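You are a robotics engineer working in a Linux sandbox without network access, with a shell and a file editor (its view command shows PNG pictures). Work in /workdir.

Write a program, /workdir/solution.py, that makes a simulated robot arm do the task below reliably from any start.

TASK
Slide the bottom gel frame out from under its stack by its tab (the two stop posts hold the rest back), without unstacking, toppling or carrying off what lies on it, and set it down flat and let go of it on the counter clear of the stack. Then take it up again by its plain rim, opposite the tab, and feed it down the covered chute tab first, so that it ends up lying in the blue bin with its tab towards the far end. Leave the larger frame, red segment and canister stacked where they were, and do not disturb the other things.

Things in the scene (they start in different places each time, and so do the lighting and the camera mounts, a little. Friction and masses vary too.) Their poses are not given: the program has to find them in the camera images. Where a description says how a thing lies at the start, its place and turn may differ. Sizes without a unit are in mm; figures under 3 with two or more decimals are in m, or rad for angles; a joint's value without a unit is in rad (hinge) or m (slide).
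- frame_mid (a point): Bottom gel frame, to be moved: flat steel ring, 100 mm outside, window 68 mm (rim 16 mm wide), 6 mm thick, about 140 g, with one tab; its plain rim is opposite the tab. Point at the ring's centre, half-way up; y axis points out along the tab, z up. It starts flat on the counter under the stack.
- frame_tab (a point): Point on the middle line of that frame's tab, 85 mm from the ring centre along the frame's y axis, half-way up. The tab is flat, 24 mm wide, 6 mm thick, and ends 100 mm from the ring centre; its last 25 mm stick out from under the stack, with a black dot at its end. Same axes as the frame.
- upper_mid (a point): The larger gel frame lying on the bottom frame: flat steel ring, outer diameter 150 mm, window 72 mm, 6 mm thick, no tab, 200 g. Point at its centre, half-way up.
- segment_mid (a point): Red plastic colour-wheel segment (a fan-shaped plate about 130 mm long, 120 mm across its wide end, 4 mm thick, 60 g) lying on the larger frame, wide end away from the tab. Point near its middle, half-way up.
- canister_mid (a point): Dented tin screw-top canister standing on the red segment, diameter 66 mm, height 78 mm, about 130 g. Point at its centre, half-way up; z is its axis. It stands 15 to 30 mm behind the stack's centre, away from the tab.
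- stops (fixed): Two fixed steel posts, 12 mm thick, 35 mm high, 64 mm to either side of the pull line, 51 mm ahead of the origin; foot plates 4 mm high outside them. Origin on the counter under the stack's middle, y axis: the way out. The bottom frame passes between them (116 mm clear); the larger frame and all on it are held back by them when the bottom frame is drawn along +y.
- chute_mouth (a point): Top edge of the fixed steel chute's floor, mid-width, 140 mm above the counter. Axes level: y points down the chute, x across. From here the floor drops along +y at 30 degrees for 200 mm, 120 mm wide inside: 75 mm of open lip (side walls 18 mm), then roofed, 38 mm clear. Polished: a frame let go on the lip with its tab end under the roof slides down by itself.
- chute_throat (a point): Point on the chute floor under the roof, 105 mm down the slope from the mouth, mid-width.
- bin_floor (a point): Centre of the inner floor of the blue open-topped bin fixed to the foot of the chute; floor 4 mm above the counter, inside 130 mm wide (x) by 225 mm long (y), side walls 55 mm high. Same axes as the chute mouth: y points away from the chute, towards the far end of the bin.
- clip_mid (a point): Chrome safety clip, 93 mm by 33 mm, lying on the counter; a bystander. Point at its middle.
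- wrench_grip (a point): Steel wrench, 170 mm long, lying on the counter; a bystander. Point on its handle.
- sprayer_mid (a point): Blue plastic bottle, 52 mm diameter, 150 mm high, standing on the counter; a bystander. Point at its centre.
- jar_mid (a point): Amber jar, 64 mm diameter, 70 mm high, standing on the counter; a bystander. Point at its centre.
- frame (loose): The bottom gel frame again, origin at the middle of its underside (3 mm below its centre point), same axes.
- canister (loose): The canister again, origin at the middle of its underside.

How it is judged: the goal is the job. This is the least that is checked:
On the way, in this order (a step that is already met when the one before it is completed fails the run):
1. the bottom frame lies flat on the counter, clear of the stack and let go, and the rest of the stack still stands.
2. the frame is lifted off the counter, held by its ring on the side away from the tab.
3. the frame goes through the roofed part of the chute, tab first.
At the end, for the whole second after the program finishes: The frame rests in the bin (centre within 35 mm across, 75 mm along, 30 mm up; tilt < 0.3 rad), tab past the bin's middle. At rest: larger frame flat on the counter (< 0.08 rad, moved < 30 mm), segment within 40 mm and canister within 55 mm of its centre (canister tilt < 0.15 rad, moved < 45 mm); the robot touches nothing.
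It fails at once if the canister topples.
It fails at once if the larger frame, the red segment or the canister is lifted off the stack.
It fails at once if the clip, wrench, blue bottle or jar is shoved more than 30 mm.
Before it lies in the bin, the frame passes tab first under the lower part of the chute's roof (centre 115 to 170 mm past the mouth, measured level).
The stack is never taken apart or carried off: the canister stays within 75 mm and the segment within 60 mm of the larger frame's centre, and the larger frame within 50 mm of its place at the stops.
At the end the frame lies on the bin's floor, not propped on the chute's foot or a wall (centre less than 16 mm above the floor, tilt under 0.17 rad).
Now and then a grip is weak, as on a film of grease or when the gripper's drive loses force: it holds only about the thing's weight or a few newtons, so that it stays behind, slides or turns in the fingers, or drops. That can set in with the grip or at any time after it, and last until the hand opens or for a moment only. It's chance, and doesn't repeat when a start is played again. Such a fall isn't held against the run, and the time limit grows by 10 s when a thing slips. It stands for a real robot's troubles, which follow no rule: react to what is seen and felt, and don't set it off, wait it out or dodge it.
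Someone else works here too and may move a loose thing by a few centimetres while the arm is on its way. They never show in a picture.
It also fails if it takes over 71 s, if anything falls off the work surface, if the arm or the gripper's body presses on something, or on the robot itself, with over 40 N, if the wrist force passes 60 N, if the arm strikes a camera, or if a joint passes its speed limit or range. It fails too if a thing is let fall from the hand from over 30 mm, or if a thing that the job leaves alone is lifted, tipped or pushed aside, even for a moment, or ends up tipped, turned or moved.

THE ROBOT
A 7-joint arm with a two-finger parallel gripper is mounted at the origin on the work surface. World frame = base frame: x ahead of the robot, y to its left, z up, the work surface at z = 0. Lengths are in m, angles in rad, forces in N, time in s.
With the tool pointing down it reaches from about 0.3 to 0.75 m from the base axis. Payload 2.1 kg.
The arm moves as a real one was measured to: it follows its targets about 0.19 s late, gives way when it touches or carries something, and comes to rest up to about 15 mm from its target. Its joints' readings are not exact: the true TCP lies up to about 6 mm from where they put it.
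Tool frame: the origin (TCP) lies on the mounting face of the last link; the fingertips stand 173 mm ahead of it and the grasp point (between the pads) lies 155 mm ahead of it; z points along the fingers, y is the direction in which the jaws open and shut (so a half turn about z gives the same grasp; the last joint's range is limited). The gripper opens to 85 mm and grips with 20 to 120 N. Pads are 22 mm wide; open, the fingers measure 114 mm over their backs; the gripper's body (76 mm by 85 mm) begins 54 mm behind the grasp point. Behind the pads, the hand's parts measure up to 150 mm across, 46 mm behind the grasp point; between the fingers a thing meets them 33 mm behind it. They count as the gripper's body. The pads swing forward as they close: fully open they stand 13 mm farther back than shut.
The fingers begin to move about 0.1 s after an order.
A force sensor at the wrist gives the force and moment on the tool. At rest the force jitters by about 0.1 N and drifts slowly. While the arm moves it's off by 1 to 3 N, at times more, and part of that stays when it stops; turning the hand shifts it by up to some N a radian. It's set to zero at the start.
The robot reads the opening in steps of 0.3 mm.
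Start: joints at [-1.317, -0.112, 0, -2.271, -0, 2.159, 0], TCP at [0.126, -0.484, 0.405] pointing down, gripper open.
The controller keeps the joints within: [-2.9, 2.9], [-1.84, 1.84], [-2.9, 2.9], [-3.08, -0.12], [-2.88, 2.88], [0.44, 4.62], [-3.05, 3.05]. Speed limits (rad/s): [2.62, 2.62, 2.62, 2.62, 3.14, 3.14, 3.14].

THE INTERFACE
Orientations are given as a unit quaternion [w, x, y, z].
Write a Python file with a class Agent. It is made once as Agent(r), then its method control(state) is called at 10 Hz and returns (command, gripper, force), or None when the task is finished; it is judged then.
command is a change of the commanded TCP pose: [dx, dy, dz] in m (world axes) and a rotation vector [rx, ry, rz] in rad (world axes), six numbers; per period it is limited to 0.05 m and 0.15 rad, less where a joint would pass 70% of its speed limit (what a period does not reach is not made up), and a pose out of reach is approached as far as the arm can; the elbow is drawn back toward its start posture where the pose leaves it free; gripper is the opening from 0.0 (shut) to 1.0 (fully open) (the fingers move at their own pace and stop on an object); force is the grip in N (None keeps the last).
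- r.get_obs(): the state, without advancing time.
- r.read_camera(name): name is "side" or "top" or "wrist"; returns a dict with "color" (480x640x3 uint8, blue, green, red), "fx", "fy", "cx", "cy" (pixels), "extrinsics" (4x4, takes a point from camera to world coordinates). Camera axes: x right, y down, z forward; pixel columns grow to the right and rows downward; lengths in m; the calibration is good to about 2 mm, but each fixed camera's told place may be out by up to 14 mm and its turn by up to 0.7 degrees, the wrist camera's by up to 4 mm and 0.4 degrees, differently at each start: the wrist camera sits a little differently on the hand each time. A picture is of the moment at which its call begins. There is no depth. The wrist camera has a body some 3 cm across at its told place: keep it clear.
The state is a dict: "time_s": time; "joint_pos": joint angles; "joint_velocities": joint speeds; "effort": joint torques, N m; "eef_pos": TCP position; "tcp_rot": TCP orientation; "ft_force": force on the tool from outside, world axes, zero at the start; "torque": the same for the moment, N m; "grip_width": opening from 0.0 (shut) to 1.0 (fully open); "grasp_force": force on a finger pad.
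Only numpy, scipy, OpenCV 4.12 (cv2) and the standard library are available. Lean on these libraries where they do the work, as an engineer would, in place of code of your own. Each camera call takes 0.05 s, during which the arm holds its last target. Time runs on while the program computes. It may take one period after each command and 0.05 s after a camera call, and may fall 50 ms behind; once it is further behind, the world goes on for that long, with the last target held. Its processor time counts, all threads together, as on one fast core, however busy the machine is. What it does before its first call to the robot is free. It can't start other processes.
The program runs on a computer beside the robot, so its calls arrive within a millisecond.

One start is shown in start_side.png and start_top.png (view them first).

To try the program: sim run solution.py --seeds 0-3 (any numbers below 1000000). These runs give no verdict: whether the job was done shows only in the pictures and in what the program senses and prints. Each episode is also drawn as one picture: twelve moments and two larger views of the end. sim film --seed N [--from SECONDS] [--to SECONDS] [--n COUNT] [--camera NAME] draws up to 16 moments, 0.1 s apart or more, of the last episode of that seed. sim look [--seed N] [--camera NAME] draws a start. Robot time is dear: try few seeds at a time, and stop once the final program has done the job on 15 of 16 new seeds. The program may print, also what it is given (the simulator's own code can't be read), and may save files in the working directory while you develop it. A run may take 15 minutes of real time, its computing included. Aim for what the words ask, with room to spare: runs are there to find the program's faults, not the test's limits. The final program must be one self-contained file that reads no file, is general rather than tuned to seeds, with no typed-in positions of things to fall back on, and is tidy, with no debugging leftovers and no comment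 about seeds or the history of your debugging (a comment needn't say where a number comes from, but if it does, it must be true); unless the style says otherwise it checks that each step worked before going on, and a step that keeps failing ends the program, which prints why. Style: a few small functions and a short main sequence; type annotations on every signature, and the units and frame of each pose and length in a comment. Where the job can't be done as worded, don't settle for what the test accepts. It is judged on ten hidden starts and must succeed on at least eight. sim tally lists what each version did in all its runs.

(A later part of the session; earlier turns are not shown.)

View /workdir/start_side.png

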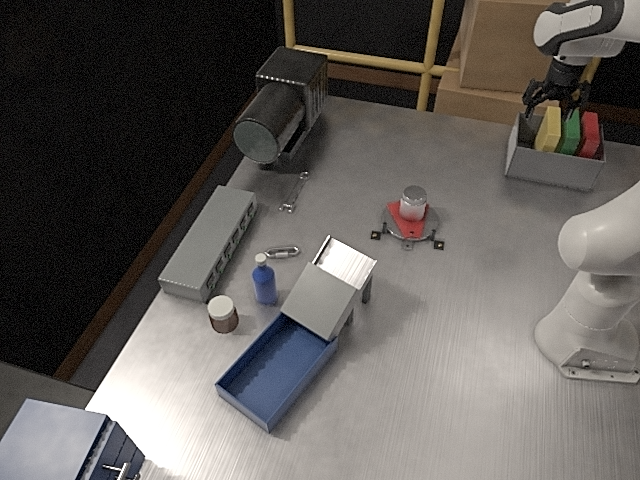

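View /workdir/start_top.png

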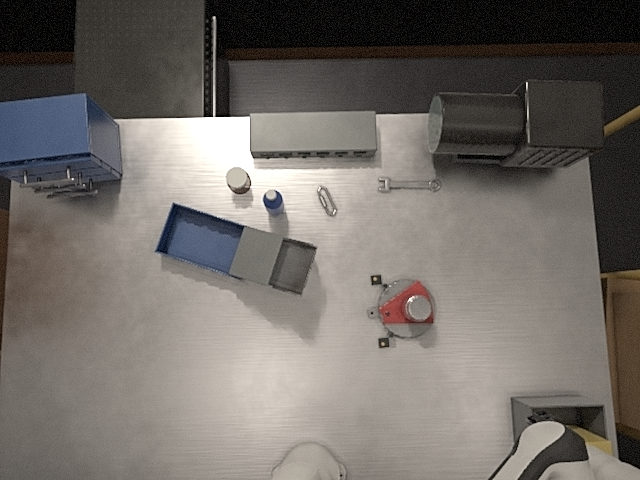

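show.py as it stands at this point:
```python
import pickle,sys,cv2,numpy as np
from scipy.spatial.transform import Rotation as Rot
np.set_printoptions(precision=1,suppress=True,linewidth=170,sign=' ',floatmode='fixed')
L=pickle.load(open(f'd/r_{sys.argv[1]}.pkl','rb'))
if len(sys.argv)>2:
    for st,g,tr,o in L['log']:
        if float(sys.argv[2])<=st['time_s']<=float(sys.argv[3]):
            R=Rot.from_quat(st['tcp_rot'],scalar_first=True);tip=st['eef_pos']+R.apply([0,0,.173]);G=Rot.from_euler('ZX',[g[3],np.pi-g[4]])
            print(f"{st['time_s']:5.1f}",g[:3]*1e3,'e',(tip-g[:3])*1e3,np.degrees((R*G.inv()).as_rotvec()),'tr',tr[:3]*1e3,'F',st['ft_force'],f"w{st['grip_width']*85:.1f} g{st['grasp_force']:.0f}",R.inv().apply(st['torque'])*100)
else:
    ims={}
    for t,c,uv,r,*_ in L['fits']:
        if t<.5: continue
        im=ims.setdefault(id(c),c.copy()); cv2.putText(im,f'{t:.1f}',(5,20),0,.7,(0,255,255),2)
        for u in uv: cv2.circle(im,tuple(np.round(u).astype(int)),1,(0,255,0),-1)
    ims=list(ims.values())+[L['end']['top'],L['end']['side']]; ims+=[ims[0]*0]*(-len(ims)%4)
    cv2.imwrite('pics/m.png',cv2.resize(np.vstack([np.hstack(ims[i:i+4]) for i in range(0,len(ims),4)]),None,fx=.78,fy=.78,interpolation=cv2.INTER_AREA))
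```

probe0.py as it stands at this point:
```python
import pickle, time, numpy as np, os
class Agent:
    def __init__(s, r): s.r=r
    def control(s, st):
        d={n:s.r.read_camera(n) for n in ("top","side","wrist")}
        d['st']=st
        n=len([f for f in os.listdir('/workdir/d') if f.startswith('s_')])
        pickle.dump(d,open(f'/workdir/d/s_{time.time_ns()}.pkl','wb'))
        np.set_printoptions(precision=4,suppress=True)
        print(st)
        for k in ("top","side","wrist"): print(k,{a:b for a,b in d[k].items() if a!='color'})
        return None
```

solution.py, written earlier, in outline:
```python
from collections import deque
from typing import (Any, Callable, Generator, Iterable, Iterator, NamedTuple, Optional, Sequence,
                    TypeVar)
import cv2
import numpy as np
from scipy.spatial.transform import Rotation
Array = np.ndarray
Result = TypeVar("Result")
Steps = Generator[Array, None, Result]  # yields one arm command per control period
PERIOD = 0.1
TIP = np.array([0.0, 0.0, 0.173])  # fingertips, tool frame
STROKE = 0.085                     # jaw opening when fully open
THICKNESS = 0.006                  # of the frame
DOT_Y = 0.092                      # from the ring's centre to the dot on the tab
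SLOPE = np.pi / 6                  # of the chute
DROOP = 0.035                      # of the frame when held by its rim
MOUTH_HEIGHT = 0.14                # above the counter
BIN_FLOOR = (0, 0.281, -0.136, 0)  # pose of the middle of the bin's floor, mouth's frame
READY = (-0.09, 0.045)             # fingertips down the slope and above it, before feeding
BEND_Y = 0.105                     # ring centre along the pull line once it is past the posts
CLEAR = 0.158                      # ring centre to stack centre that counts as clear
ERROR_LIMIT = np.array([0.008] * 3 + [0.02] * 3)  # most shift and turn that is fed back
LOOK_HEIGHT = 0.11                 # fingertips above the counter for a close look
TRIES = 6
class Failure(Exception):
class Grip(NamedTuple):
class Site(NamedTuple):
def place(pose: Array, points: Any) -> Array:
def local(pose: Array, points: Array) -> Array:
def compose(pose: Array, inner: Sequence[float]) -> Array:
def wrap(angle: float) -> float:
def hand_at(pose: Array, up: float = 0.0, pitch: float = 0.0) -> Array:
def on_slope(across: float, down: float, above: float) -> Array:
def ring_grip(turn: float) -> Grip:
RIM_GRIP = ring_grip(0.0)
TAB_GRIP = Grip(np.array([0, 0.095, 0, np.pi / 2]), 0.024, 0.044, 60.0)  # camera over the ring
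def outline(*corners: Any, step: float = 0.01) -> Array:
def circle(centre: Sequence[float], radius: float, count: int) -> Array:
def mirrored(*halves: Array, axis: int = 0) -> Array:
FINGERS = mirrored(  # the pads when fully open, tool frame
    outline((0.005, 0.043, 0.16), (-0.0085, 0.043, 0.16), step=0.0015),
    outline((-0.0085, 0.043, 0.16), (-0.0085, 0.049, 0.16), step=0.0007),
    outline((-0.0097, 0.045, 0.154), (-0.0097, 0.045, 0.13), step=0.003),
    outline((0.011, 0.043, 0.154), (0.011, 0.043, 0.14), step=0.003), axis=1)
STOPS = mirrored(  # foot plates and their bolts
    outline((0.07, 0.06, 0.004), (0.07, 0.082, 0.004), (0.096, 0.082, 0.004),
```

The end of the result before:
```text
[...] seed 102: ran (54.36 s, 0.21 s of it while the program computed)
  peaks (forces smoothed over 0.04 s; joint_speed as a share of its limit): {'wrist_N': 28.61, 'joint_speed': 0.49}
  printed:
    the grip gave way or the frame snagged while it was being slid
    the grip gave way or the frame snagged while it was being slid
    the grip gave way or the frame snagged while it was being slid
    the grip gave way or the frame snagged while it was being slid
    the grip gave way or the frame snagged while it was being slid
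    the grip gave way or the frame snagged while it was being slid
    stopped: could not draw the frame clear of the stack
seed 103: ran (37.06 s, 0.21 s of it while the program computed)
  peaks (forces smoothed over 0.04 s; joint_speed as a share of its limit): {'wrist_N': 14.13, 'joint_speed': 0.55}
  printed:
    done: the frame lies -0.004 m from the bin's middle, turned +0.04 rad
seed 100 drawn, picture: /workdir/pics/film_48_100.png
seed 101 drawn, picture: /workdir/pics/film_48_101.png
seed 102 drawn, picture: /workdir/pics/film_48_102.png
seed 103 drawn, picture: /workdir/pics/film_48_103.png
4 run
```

```bash
cd /workdir; cat solution.py hooks.py | sed 's/^TRIES = 6/TRIES = 2/' > dev.py; sim run dev.py --seeds 102-102 | tee o.txt; k=$(awk '/record/{print $2}' o.txt); python3 show.py $k; python3 show.py $k 10 15.5 | cut -c1-150; python3 -c "
import pickle;print('\n'.join(pickle.load(open('d/r_$k.pkl','rb'))['txt']))"
```

View /workdir/pics/m.png

```text
seed 102: ran (24.92 s, 0.32 s of it while the program computed)
  peaks (forces smoothed over 0.04 s; joint_speed as a share of its limit): {'wrist_N': 27.55, 'joint_speed': 0.49}
  printed:
       11.5 touch True [ 0.5057 -0.1344 -0.0005]
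    the grip gave way or the frame snagged while it was being slid
       19.9 touch True [ 0.4914 -0.0711 -0.0005]
    the grip gave way or the frame snagged while it was being slid
    stopped: could not draw the frame clear of the stack
      maxF 25.6 at 14.3167
    FINGERS:0.94 CHUTE:0.79 STOPS:0.89 STOPS:0.89 DOT:0.96 DOT:0.97 DOT:0.96 DOT:0.95 86:0.56 DOT:0.96 88:0.56 DOT:0.97 88:0.57
    record 70182
seed 102 drawn, picture: /workdir/pics/film_49_102.png
1 run
 10.1 [ 505.4 -134.2   22.0] e [-1.4 -1.1 -2.1] [ 0.1  0.1  0.0] tr [ 2.5 -1.2 -1.0] F [ 0.1  0.3 -0.3] w44.0 g0 [ 6.5 -7.1 -0.1]
 10.2 [ 505.4 -134.2   20.8] e [-1.0 -0.9 -0.8] [ 0.1  0.1  0.1] tr [ 2.8 -1.0 -0.6] F [ 0.0  0.1  0.1] w44.0 g0 [ 8.4 -6.3 -1.0]
 10.3 [ 505.4 -134.2   17.5] e [-0.8 -0.5  2.6] [ 0.1  0.1  0.1] tr [ 3.0 -0.8 -0.2] F [-0.1  0.3 -0.1] w44.0 g0 [ 7.6 -5.8  0.0]
 10.4 [ 505.4 -134.2   13.0] e [-0.6 -0.3  7.1] [ 0.1  0.0  0.1] tr [ 3.1 -0.7  0.1] F [-0.0  0.1  0.0] w44.0 g0 [ 8.1 -4.6 -0.7]
 10.5 [ 505.4 -134.2    8.5] e [-0.2 -0.2 11.0] [ 0.0 -0.1  0.1] tr [ 3.3 -0.6  0.1] F [ 0.2  0.5  0.4] w44.0 g0 [ 7.0 -6.8 -0.3]
 10.6 [ 505.4 -134.2    5.2] e [-0.1 -0.2 11.8] [ 0.0 -0.1  0.1] tr [ 3.3 -0.6 -0.4] F [ 0.2 -0.1  0.3] w44.0 g0 [ 8.0 -5.3  0.5]
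 10.7 [ 505.4 -134.2    4.0] e [-0.6 -0.0  8.5] [ 0.1 -0.1  0.1] tr [ 3.3 -0.5 -1.2] F [-0.0 -0.1  0.0] w44.0 g0 [ 7.0 -6.1 -0.2]
 10.8 [ 505.4 -134.2    2.8] e [-1.5  0.3  4.4] [ 0.1 -0.0  0.1] tr [ 3.4 -0.5 -2.0] F [ 0.7  0.2 -0.1] w44.0 g0 [ 7.1 -5.9  0.0]
 10.9 [ 505.4 -134.2    1.6] e [-2.4  0.6  1.3] [ 0.1  0.1  0.1] tr [ 3.8 -0.6 -2.3] F [ 0.2  0.1  0.1] w44.0 g0 [ 8.9 -6.2 -0.0]
 11.0 [ 505.4 -134.2    0.4] e [-2.4  0.7  0.0] [ 0.1  0.1  0.1] tr [ 4.2 -0.7 -2.1] F [ 0.2 -0.0 -0.2] w44.0 g0 [ 8.6 -6.5 -0.7]
 11.1 [ 505.4 -134.2   -0.8] e [-1.6  0.5  0.7] [ 0.1  0.1  0.1] tr [ 4.7 -0.8 -1.6] F [ 0.1  0.3  0.3] w44.0 g0 [ 8.7 -5.8  0.3]
 11.2 [ 505.4 -134.2   -2.0] e [-0.3  0.1  2.5] [ 0.1 -0.1  0.1] tr [ 5.0 -0.9 -1.3] F [ 0.4  0.2  0.4] w44.0 g0 [ 7.5 -5.7 -0.3]
 11.3 [ 505.4 -134.2   -3.2] e [ 0.5 -0.2  4.0] [ 0.1 -0.1  0.1] tr [ 5.1 -1.0 -1.3] F [ 0.2  0.1  0.2] w44.0 g0 [ 6.8 -7.3 -0.6]
 11.4 [ 505.4 -134.2   -4.4] e [ 0.3 -0.3  4.7] [ 0.1 -0.1  0.1] tr [ 5.0 -0.9 -1.7] F [ 0.1  0.3  0.2] w44.0 g0 [ 7.4 -6.7  0.3]
 11.5 [ 505.4 -134.2   -5.6] e [ 0.4 -0.3  5.1] [ 0.0 -0.1  0.1] tr [ 4.9 -0.8 -2.1] F [-4.3  1.2  7.2] w44.0 g3 [115.5  38.1  -3.2]
 11.6 [ 505.4 -134.2    0.7] e [ 0.3 -0.3 -1.3] [ 0.0 -0.1  0.2] tr [ 4.8 -0.8 -2.1] F [-4.3  1.4  8.1] w44.0 g4 [109.6  37.3  -4.1]
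 11.7 [ 505.4 -134.2    2.0] e [ 0.4 -0.3 -2.4] [ 0.0 -0.1  0.2] tr [ 4.8 -0.7 -2.1] F [-4.0  1.1  5.9] w44.0 g3 [105.6  31.5  -2.1]
 11.8 [ 505.4 -134.2    2.0] e [ 0.4 -0.3 -2.4] [ 0.0 -0.1  0.2] tr [ 4.7 -0.7 -2.1] F [-3.9  1.0  5.2] w44.0 g3 [104.2  32.6  -2.4]
 11.9 [ 505.4 -134.2    2.0] e [ 3.2 -0.3 -1.0] [-0.1 -0.4  0.2] tr [ 4.6 -0.6 -1.8] F [-0.5  1.0  5.8] w30.9 g3 [41.2 -1.4 -0.2]
 12.0 [ 505.4 -134.2    2.0] e [ 4.0 -0.8  0.1] [-0.1 -0.5  0.2] tr [ 4.0 -0.6 -1.7] F [ 1.1  0.3 -1.0] w21.3 g59 [ 2.2 -0.3  1.7]
 12.1 [ 505.4 -134.2    2.0] e [ 3.9 -0.8 -0.1] [-0.1 -0.5  0.2] tr [ 3.2 -0.4 -1.7] F [-0.0  0.4  2.1] w21.3 g60 [ 9.4  5.7  0.9]
 12.2 [ 505.4 -134.2    2.0] e [ 3.9 -0.8 -0.1] [-0.1 -0.5  0.2] tr [ 2.4 -0.2 -1.7] F [-0.0  0.3  1.4] w21.3 g60 [ 7.1  5.8 -0.8]
 12.3 [ 505.4 -134.2    2.0] e [ 3.8 -0.8 -0.1] [-0.1 -0.5  0.2] tr [ 1.6 -0.1 -1.6] F [ 0.2  0.3  1.6] w21.3 g60 [ 4.5  3.8  1.2]
 12.4 [ 505.3 -133.8    2.0] e [ 3.9 -1.2 -0.1] [-0.1 -0.5  0.2] tr [ 0.9  0.1 -1.6] F [ 0.5  0.2  1.7] w21.3 g60 [-2.8  2.8 -0.2]
 12.5 [ 505.2 -132.7    2.0] e [ 3.9 -2.3 -0.2] [-0.1 -0.5  0.2] tr [ 0.1  0.3 -1.6] F [ 0.7  0.0  2.0] w21.3 g60 [-8.4 -5.1 -0.4]
 12.6 [ 505.1 -130.9    2.0] e [ 4.0 -4.1 -0.2] [-0.1 -0.5  0.2] tr [-0.7  0.4 -1.5] F [ 0.7 -0.5  2.3] w21.3 g60 [-11.0 -20.4   1.2]
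 12.7 [ 504.9 -128.3    2.0] e [ 4.2 -6.6 -0.2] [-0.1 -0.5  0.2] tr [-1.4  0.7 -1.5] F [ 0.9 -1.5  2.9] w21.3 g60 [-13.8 -46.7  -1.4]
 12.8 [ 504.6 -125.1    2.0] e [ 4.5 -9.7 -0.2] [-0.2 -0.5  0.2] tr [-2.2  1.2 -1.5] F [ 1.2 -3.0  3.3] w21.3 g61 [-16.1 -87.8  -4.7]
 12.9 [ 504.3 -121.2    2.0] e [  4.6 -13.0  -0.2] [-0.2 -0.4  0.1] tr [-3.0  2.1 -1.4] F [ 1.3 -3.5  4.3] w21.3 g60 [-11.4 -95.8  -5.2]
 13.0 [ 503.9 -116.7    2.0] e [  4.3 -14.7  -0.2] [-0.2 -0.4  0.0] tr [-3.8  3.3 -1.4] F [ 1.3 -3.6  3.6] w21.3 g60 [-13.2 -97.0  -2.5]
 13.1 [ 503.5 -111.6    2.0] e [  3.4 -14.7  -0.3] [-0.1 -0.2 -0.0] tr [-4.5  4.7 -1.3] F [ 2.0 -3.6  3.2] w21.3 g60 [ -25.8 -111.4   -3.1]
 13.2 [ 503.0 -106.0    2.0] e [  2.6 -14.2  -0.3] [-0.1 -0.1 -0.1] tr [-5.1  5.7 -1.3] F [ 1.1 -4.3  3.9] w21.3 g61 [ -28.2 -133.8    1.6]
 13.3 [502.4 -99.9   2.0] e [  2.0 -14.2  -0.2] [-0.1  0.0 -0.2] tr [-5.4  6.5 -1.2] F [ 0.8 -4.9  3.1] w21.3 g61 [ -28.9 -130.9    3.0]
 13.4 [501.8 -93.4   2.0] e [  1.5 -14.7  -0.2] [-0.1  0.2 -0.2] tr [-5.6  7.1 -1.2] F [ 1.5 -4.9  2.3] w21.3 g60 [ -29.4 -122.6    3.5]
 13.5 [501.2 -86.5   2.0] e [  1.1 -15.3  -0.2] [-0.0  0.3 -0.2] tr [-5.7  7.6 -1.1] F [ 1.1 -4.3  2.4] w21.3 g60 [ -30.1 -110.5    4.2]
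 13.6 [500.5 -79.2   2.0] e [  0.8 -15.4  -0.1] [-0.0  0.4 -0.2] tr [-5.7  8.1 -1.1] F [ 0.2 -3.1  2.8] w21.3 g60 [-20.5 -96.7   6.7]
 13.7 [499.9 -71.8   2.0] e [  0.8 -15.2  -0.1] [-0.0  0.4 -0.1] tr [-5.6  8.4 -1.1] F [ 0.4 -3.5  3.4] w21.3 g60 [-18.5 -95.1   6.2]
 13.8 [499.2 -64.2   2.0] e [  1.0 -15.1  -0.1] [-0.1  0.4 -0.1] tr [-5.5  8.6 -1.0] F [-0.5 -3.5  3.4] w21.3 g60 [-16.3 -94.3   6.6]
 13.9 [498.4 -56.4   2.0] e [  1.3 -15.3  -0.2] [-0.1  0.3 -0.1] tr [-5.4  8.7 -1.0] F [ -1.4 -22.0   3.4] w21.3 g60 [  38.2 -372.2   16.2]
 14.0 [497.7 -48.7   2.0] e [  1.7 -22.8  -0.2] [-0.2  0.1 -0.3] tr [-5.4  8.8 -1.0] F [  1.0 -11.2   2.6] w21.3 g60 [ -31.8 -165.0   -4.5]
 14.1 [497.0 -40.9   2.0] e [  2.3 -30.3  -0.2] [-0.2 -0.0 -0.5] tr [-5.4 10.3 -0.9] F [  1.1 -16.0   2.2] w21.3 g59 [ -29.4 -228.2   -5.4]
 14.2 [496.3 -33.3   2.0] e [  2.6 -37.6  -0.3] [-0.3 -0.1 -0.8] tr [-5.6 11.9 -0.9] F [  0.3 -22.2   2.1] w21.3 g59 [ -14.6 -315.1    0.9]
 14.3 [495.7 -25.9   2.0] e [  1.2 -44.5  -0.3] [-0.4  0.0 -1.2] tr [-5.9 13.5 -0.8] F [ -1.8 -25.4   1.8] w23.1 g20 [  60.7 -366.6   13.3]
 14.4 [496.9 -70.4   2.0] e [-3.4  0.8 -0.4] [-0.5  0.2 -1.4] tr [-5.8 15.1 -0.8] F [ -3.5 -23.0   2.9] w23.7 g8 [  63.5 -338.2    8.0]
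 14.5 [496.9 -70.4   2.0] e [-5.6  1.0 -0.4] [-0.4  0.4 -1.0] tr [-5.3 16.7 -0.7] F [-0.8 -8.3  2.4] w23.7 g8 [  24.0 -130.1    0.8]
 14.6 [496.9 -70.4   2.0] e [-5.6  1.1 -0.4] [-0.4  0.4 -0.4] tr [-4.3 18.3 -0.6] F [-1.6 -8.1  2.9] w23.7 g7 [  35.7 -125.2    1.0]
 14.7 [496.9 -70.4   2.0] e [-5.8  1.2 -0.5] [-0.4  0.4 -0.2] tr [-3.2 19.9 -0.5] F [-1.9 -9.1  0.2] w36.8 g0 [  46.8 -132.9    7.1]
 14.8 [496.9 -70.4   2.0] e [-5.8  1.2 -0.5] [-0.4  0.4 -0.1] tr [-2.1 19.7 -0.4] F [-2.0 -9.7  0.3] w44.0 g0 [  49.4 -141.0    7.3]
 14.9 [496.9 -70.4   2.0] e [-5.7  1.2 -0.5] [-0.4  0.4 -0.1] tr [-0.9 19.4 -0.4] F [-1.9 -9.3  0.1] w44.0 g0 [  47.7 -133.9    6.7]
 15.0 [496.9 -70.4   4.1] e [-5.8  1.2 -2.7] [-0.4  0.4  0.0] tr [ 0.2 19.2 -0.3] F [-1.8 -9.1 -0.0] w44.0 g0 [  46.5 -130.8    6.2]
 15.1 [496.9 -70.4  10.5] e [-5.7  1.2 -9.0] [-0.4  0.4  0.1] tr [ 1.4 19.0 -0.2] F [-2.2 -8.7 -1.3] w44.0 g0 [  53.7 -132.5    6.2]
 15.2 [496.9 -70.4  20.6] e [ -5.6   1.3 -19.0] [-0.4  0.4  0.1] tr [  2.5  18.7   0.0] F [-3.8 -8.1 -2.3] w44.0 g0 [  78.4 -120.5   -1.8]
 15.3 [496.9 -70.4  33.5] e [ -4.9   1.2 -30.8] [-0.3  0.2  0.2] tr [  3.6  18.5   0.8] F [-4.9 -8.8 -2.7] w44.0 g0 [  93.4 -130.9   -5.0]
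 15.4 [496.9 -70.4  48.3] e [ -3.6   1.0 -40.0] [-0.3  0.2  0.2] tr [  4.6  18.2   2.4] F [-1.9 -2.3 -1.3] w44.0 g0 [ 26.8 -23.8   0.4]
    3.1 fit FINGERS [-0.0025  0.0011  0.0026  0.    ] 0.94 d [-2.5  1.1  2.6  0. ]
    3.5 fit CHUTE [ 0.4583 -0.0101  0.1393 -0.4593] 0.79 d [ -5.5 -13.5  -0.8  11.2]
    6.9 fit STOPS [ 0.5143 -0.2299  0.      0.0913] 0.89 d [ -8.6 -12.4   0.   17.3]
    6.9 fit STOPS [ 0.5143 -0.2299  0.      0.0913] 0.89 d [0. 0. 0. 0.]
    7.9 fit DOT [ 0.5056 -0.1392  0.      0.0913] 0.96 d [-0.3 -0.9  0.   0. ]
    9.1 fit DOT [ 0.5056 -0.1372  0.      0.0913] 0.97 d [0. 2. 0. 0.]
   11.7 fit DOT [ 0.5053 -0.1363  0.      0.0913] 0.96 d [-0.3  0.8  0.   0. ]
   16.7 fit DOT [ 0.4919 -0.0747  0.      0.0913] 0.95 d [ 0.3 -2.4  0.   0. ]
   16.7 fit 86 [ 0.4919 -0.0747  0.      0.1119] 0.56 d [ 0.   0.   0.  20.6]
   18.0 fit DOT [ 0.4916 -0.073   0.      0.1119] 0.96 d [-0.3  1.8  0.   0. ]
   18.0 fit 88 [ 0.4916 -0.073   0.      0.1119] 0.56 d [0. 0. 0. 0.]
   20.1 fit DOT [ 0.4913 -0.0721  0.      0.1119] 0.97 d [-0.3  0.8  0.   0. ]
   20.1 fit 88 [ 0.4913 -0.0721  0.      0.1171] 0.57 d [0.  0.  0.  5.2]
```

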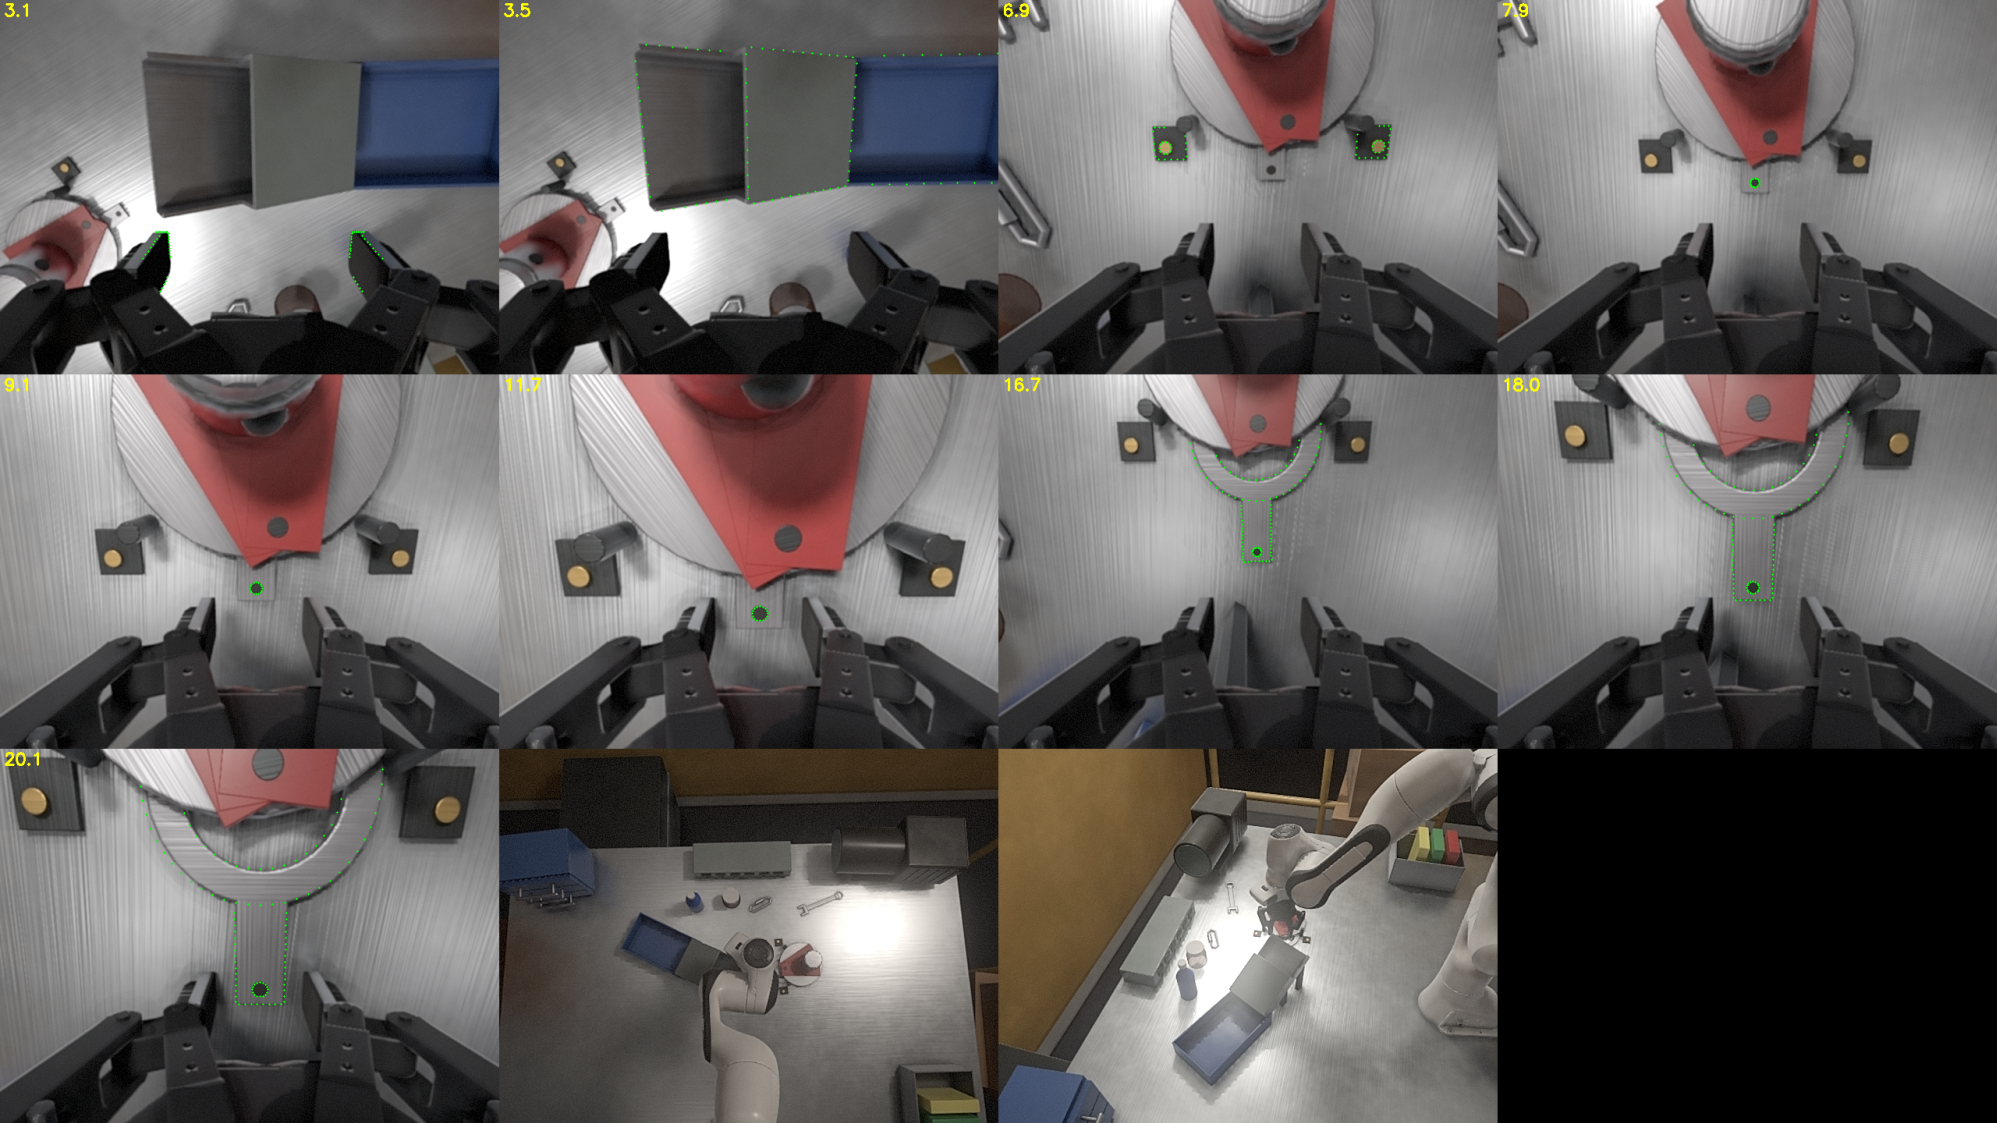

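```bash
cd /workdir; sed -i '/print/d' probe0.py; sim run probe0.py --seeds 102-102 | tail -1; sim run probe0.py --seeds 200-235 | tail -1; cat > t6.py <<'E'
import pickle,glob,time
from solution import *
np.set_printoptions(precision=3,suppress=True,linewidth=190)
of=View.fit;S=[]
def f(s,m,*a,**k):
    r=of(s,m,*a,**k);S.append(round(r[1],2));return r
View.fit=f;ims=[];out=[]
for i,fn in enumerate(sorted(glob.glob('d/s_*'))):
    d=pickle.load(open(fn,'rb'));V=[View(d[n],d[n]['extrinsics']) for n in('top','side')];S.clear()
    c,s=spot_chute(V),spot_stops(V);out.append((fn,c,s));print(i,c[[0,1,3]],s[[0,1,3]],local(s,c[:3])[:2],round(c[3]-s[3],2),S)
    if i<24:
        g=cv2.GaussianBlur(V[0].color,(0,0),.8);m=cv2.medianBlur(g,31);e=np.abs(np.log((g+10.)/(m+10.))).max(2)
        im=V[0].color.copy();im[e>.18]=(0,255,255);im[e>.28]=(0,0,255);ims.append(im[130:400,200:500])
pickle.dump(out,open('d/lay.pkl','wb'))
cv2.imwrite('pics/m.png',np.vstack([np.hstack(ims[i:i+6]) for i in range(0,24,6)]))
E
python3 t6.py
```

View /workdir/pics/m.png

```text
1 run
36 run
0 [ 0.572 -0.038 -0.209] [ 0.469 -0.316 -0.344] [0.003 0.296] 0.13 [0.78, 0.59]
1 [ 0.466  0.027 -0.368] [ 0.393 -0.279  0.086] [0.1   0.298] -0.45 [0.83, 0.6]
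2 [ 0.493  0.02  -0.15 ] [ 0.516 -0.412 -0.356] [-0.173  0.397] 0.21 [0.85, 0.59]
3 [ 0.6    0.019 -0.063] [ 0.571 -0.358  0.307] [0.142 0.35 ] -0.37 [0.79, 0.6]
4 [ 0.495  0.08  -0.451] [ 0.551 -0.251 -0.123] [-0.097  0.321] -0.33 [0.81, 0.64]
5 [ 0.514  0.042 -0.266] [ 0.458 -0.283  0.012] [0.06  0.324] -0.28 [0.81, 0.6]
6 [ 0.404  0.18  -0.474] [ 0.54  -0.302 -0.147] [-0.206  0.457] -0.33 [0.78, 0.55]
7 [ 0.403  0.142 -0.484] [ 0.434 -0.292 -0.147] [-0.094  0.425] -0.34 [0.77, 0.58]
8 [ 0.493  0.097 -0.373] [ 0.494 -0.355  0.086] [0.038 0.45 ] -0.46 [0.83, 0.62]
9 [ 0.532  0.056 -0.064] [ 0.517 -0.419  0.073] [0.05  0.473] -0.14 [0.77, 0.62]
10 [ 0.563  0.101 -0.07 ] [ 0.571 -0.381 -0.11 ] [-0.06   0.478] 0.04 [0.74, 0.64]
11 [ 0.433  0.153 -0.276] [ 0.359 -0.413 -0.27 ] [-0.079  0.566] -0.01 [0.76, 0.58]
12 [ 0.475  0.06  -0.257] [ 0.622 -0.236  0.062] [-0.128  0.304] -0.32 [0.84, 0.59]
13 [ 0.464  0.003 -0.471] [ 0.523 -0.218  0.074] [-0.043  0.225] -0.54 [0.84, 0.64]
14 [ 0.541  0.041 -0.075] [ 0.621 -0.224  0.16 ] [-0.037  0.275] -0.23 [0.82, 0.56]
15 [ 0.478  0.073 -0.154] [ 0.543 -0.291 -0.159] [-0.122  0.349] 0.0 [0.85, 0.59]
16 [ 0.564  0.007 -0.276] [ 0.502 -0.29   0.012] [0.065 0.297] -0.29 [0.83, 0.62]
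17 [ 0.519  0.13  -0.269] [ 0.519 -0.307  0.111] [0.048 0.435] -0.38 [0.81, 0.58]
18 [ 0.447  0.101 -0.359] [ 0.586 -0.235  0.012] [-0.134  0.338] -0.37 [0.85, 0.62]
19 [ 0.462  0.162 -0.182] [ 0.593 -0.33  -0.037] [-0.148  0.487] -0.15 [0.81, 0.57]
20 [ 0.476  0.03  -0.357] [ 0.609 -0.322  0.111] [-0.093  0.365] -0.47 [0.85, 0.6]
21 [ 0.422 -0.043 -0.274] [ 0.604 -0.267  0.344] [-0.097  0.272] -0.62 [0.17, 0.18, 0.13, 0.16, 0.79, 0.61]
22 [ 0.406  0.205 -0.075] [ 0.567 -0.252  0.196] [-0.069  0.479] -0.27 [0.79, 0.59]
23 [ 0.463 -0.002 -0.122] [ 0.486 -0.426 -0.049] [-0.044  0.423] -0.07 [0.88, 0.6]
24 [ 0.463  0.148 -0.194] [ 0.516 -0.4   -0.319] [-0.221  0.503] 0.12 [0.79, 0.61]
25 [ 0.446  0.161 -0.376] [ 0.486 -0.387 -0.086] [-0.087  0.542] -0.29 [0.81, 0.6]
26 [ 0.461 -0.03  -0.398] [ 0.415 -0.365  0.16 ] [0.099 0.323] -0.56 [0.79, 0.6]
27 [ 0.503  0.1   -0.081] [ 0.582 -0.261  0.012] [-0.075  0.362] -0.09 [0.86, 0.6]
28 [ 0.455  0.146 -0.296] [ 0.466 -0.435  0.257] [0.138 0.564] -0.55 [0.8, 0.62]
29 [ 0.55  -0.031 -0.46 ] [ 0.435 -0.412 -0.012] [0.111 0.383] -0.45 [0.83, 0.56]
30 [ 0.467 -0.017 -0.188] [ 0.468 -0.264  0.111] [0.026 0.246] -0.3 [0.83, 0.6]
31 [ 0.529  0.074 -0.275] [ 0.505 -0.344  0.074] [0.055 0.415] -0.35 [0.84, 0.58]
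32 [ 0.481  0.07  -0.078] [ 0.54  -0.319  0.062] [-0.035  0.393] -0.14 [0.78, 0.57]
33 [ 0.537  0.112 -0.202] [ 0.624 -0.226  0.613] [0.124 0.326] -0.81 [0.81, 0.58]
34 [ 0.568  0.042 -0.174] [ 0.619 -0.313  0.295] [0.055 0.355] -0.47 [0.81, 0.57]
35 [ 0.479  0.157 -0.348] [ 0.568 -0.217  0.478] [0.093 0.373] -0.83 [0.68, 0.59]
36 [ 0.393  0.229 -0.221] [ 0.601 -0.343  0.098] [-0.152  0.59 ] -0.32 [0.81, 0.56]
37 [ 0.464  0.171 -0.323] [ 0.445 -0.432 -0.16 ] [-0.077  0.599] -0.16 [0.77, 0.19, 0.25, 0.59]
38 [ 0.375  0.223 -0.189] [ 0.633 -0.302  0.418] [-0.023  0.584] -0.61 [0.79, 0.59]
39 [ 0.584 -0.017 -0.408] [ 0.465 -0.443 -0.405] [-0.058  0.438] -0.0 [0.79, 0.59]
40 [ 0.501  0.025 -0.411] [ 0.448 -0.246 -0.111] [0.023 0.275] -0.3 [0.79, 0.62]
41 [ 0.503  0.09  -0.156] [ 0.445 -0.361 -0.172] [-0.02   0.454] 0.02 [0.81, 0.6]
42 [ 0.438 -0.024 -0.378] [ 0.477 -0.237  0.098] [-0.018  0.216] -0.48 [0.74, 0.62]
43 [ 0.418  0.115 -0.468] [ 0.456 -0.398  0.073] [-0.001  0.515] -0.54 [0.79, 0.61]
44 [ 0.577  0.039 -0.457] [ 0.529 -0.308  0.062] [0.069 0.343] -0.52 [0.84, 0.58]
45 [ 0.556  0.029 -0.224] [ 0.544 -0.238 -0.049] [-0.001  0.267] -0.17 [0.82, 0.66]
46 [ 0.432  0.011 -0.112] [ 0.47  -0.319 -0.098] [-0.07   0.325] -0.01 [0.83, 0.55]
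47 [ 0.418  0.128 -0.464] [ 0.419 -0.217  0.258] [0.087 0.335] -0.72 [0.8, 0.57]
48 [ 0.568 -0.033 -0.452] [ 0.484 -0.433 -0.282] [-0.031  0.408] -0.17 [0.82, 0.59]
49 [ 0.491  0.067 -0.106] [ 0.451 -0.411 -0.454] [-0.174  0.447] 0.35 [0.82, 0.59]
```

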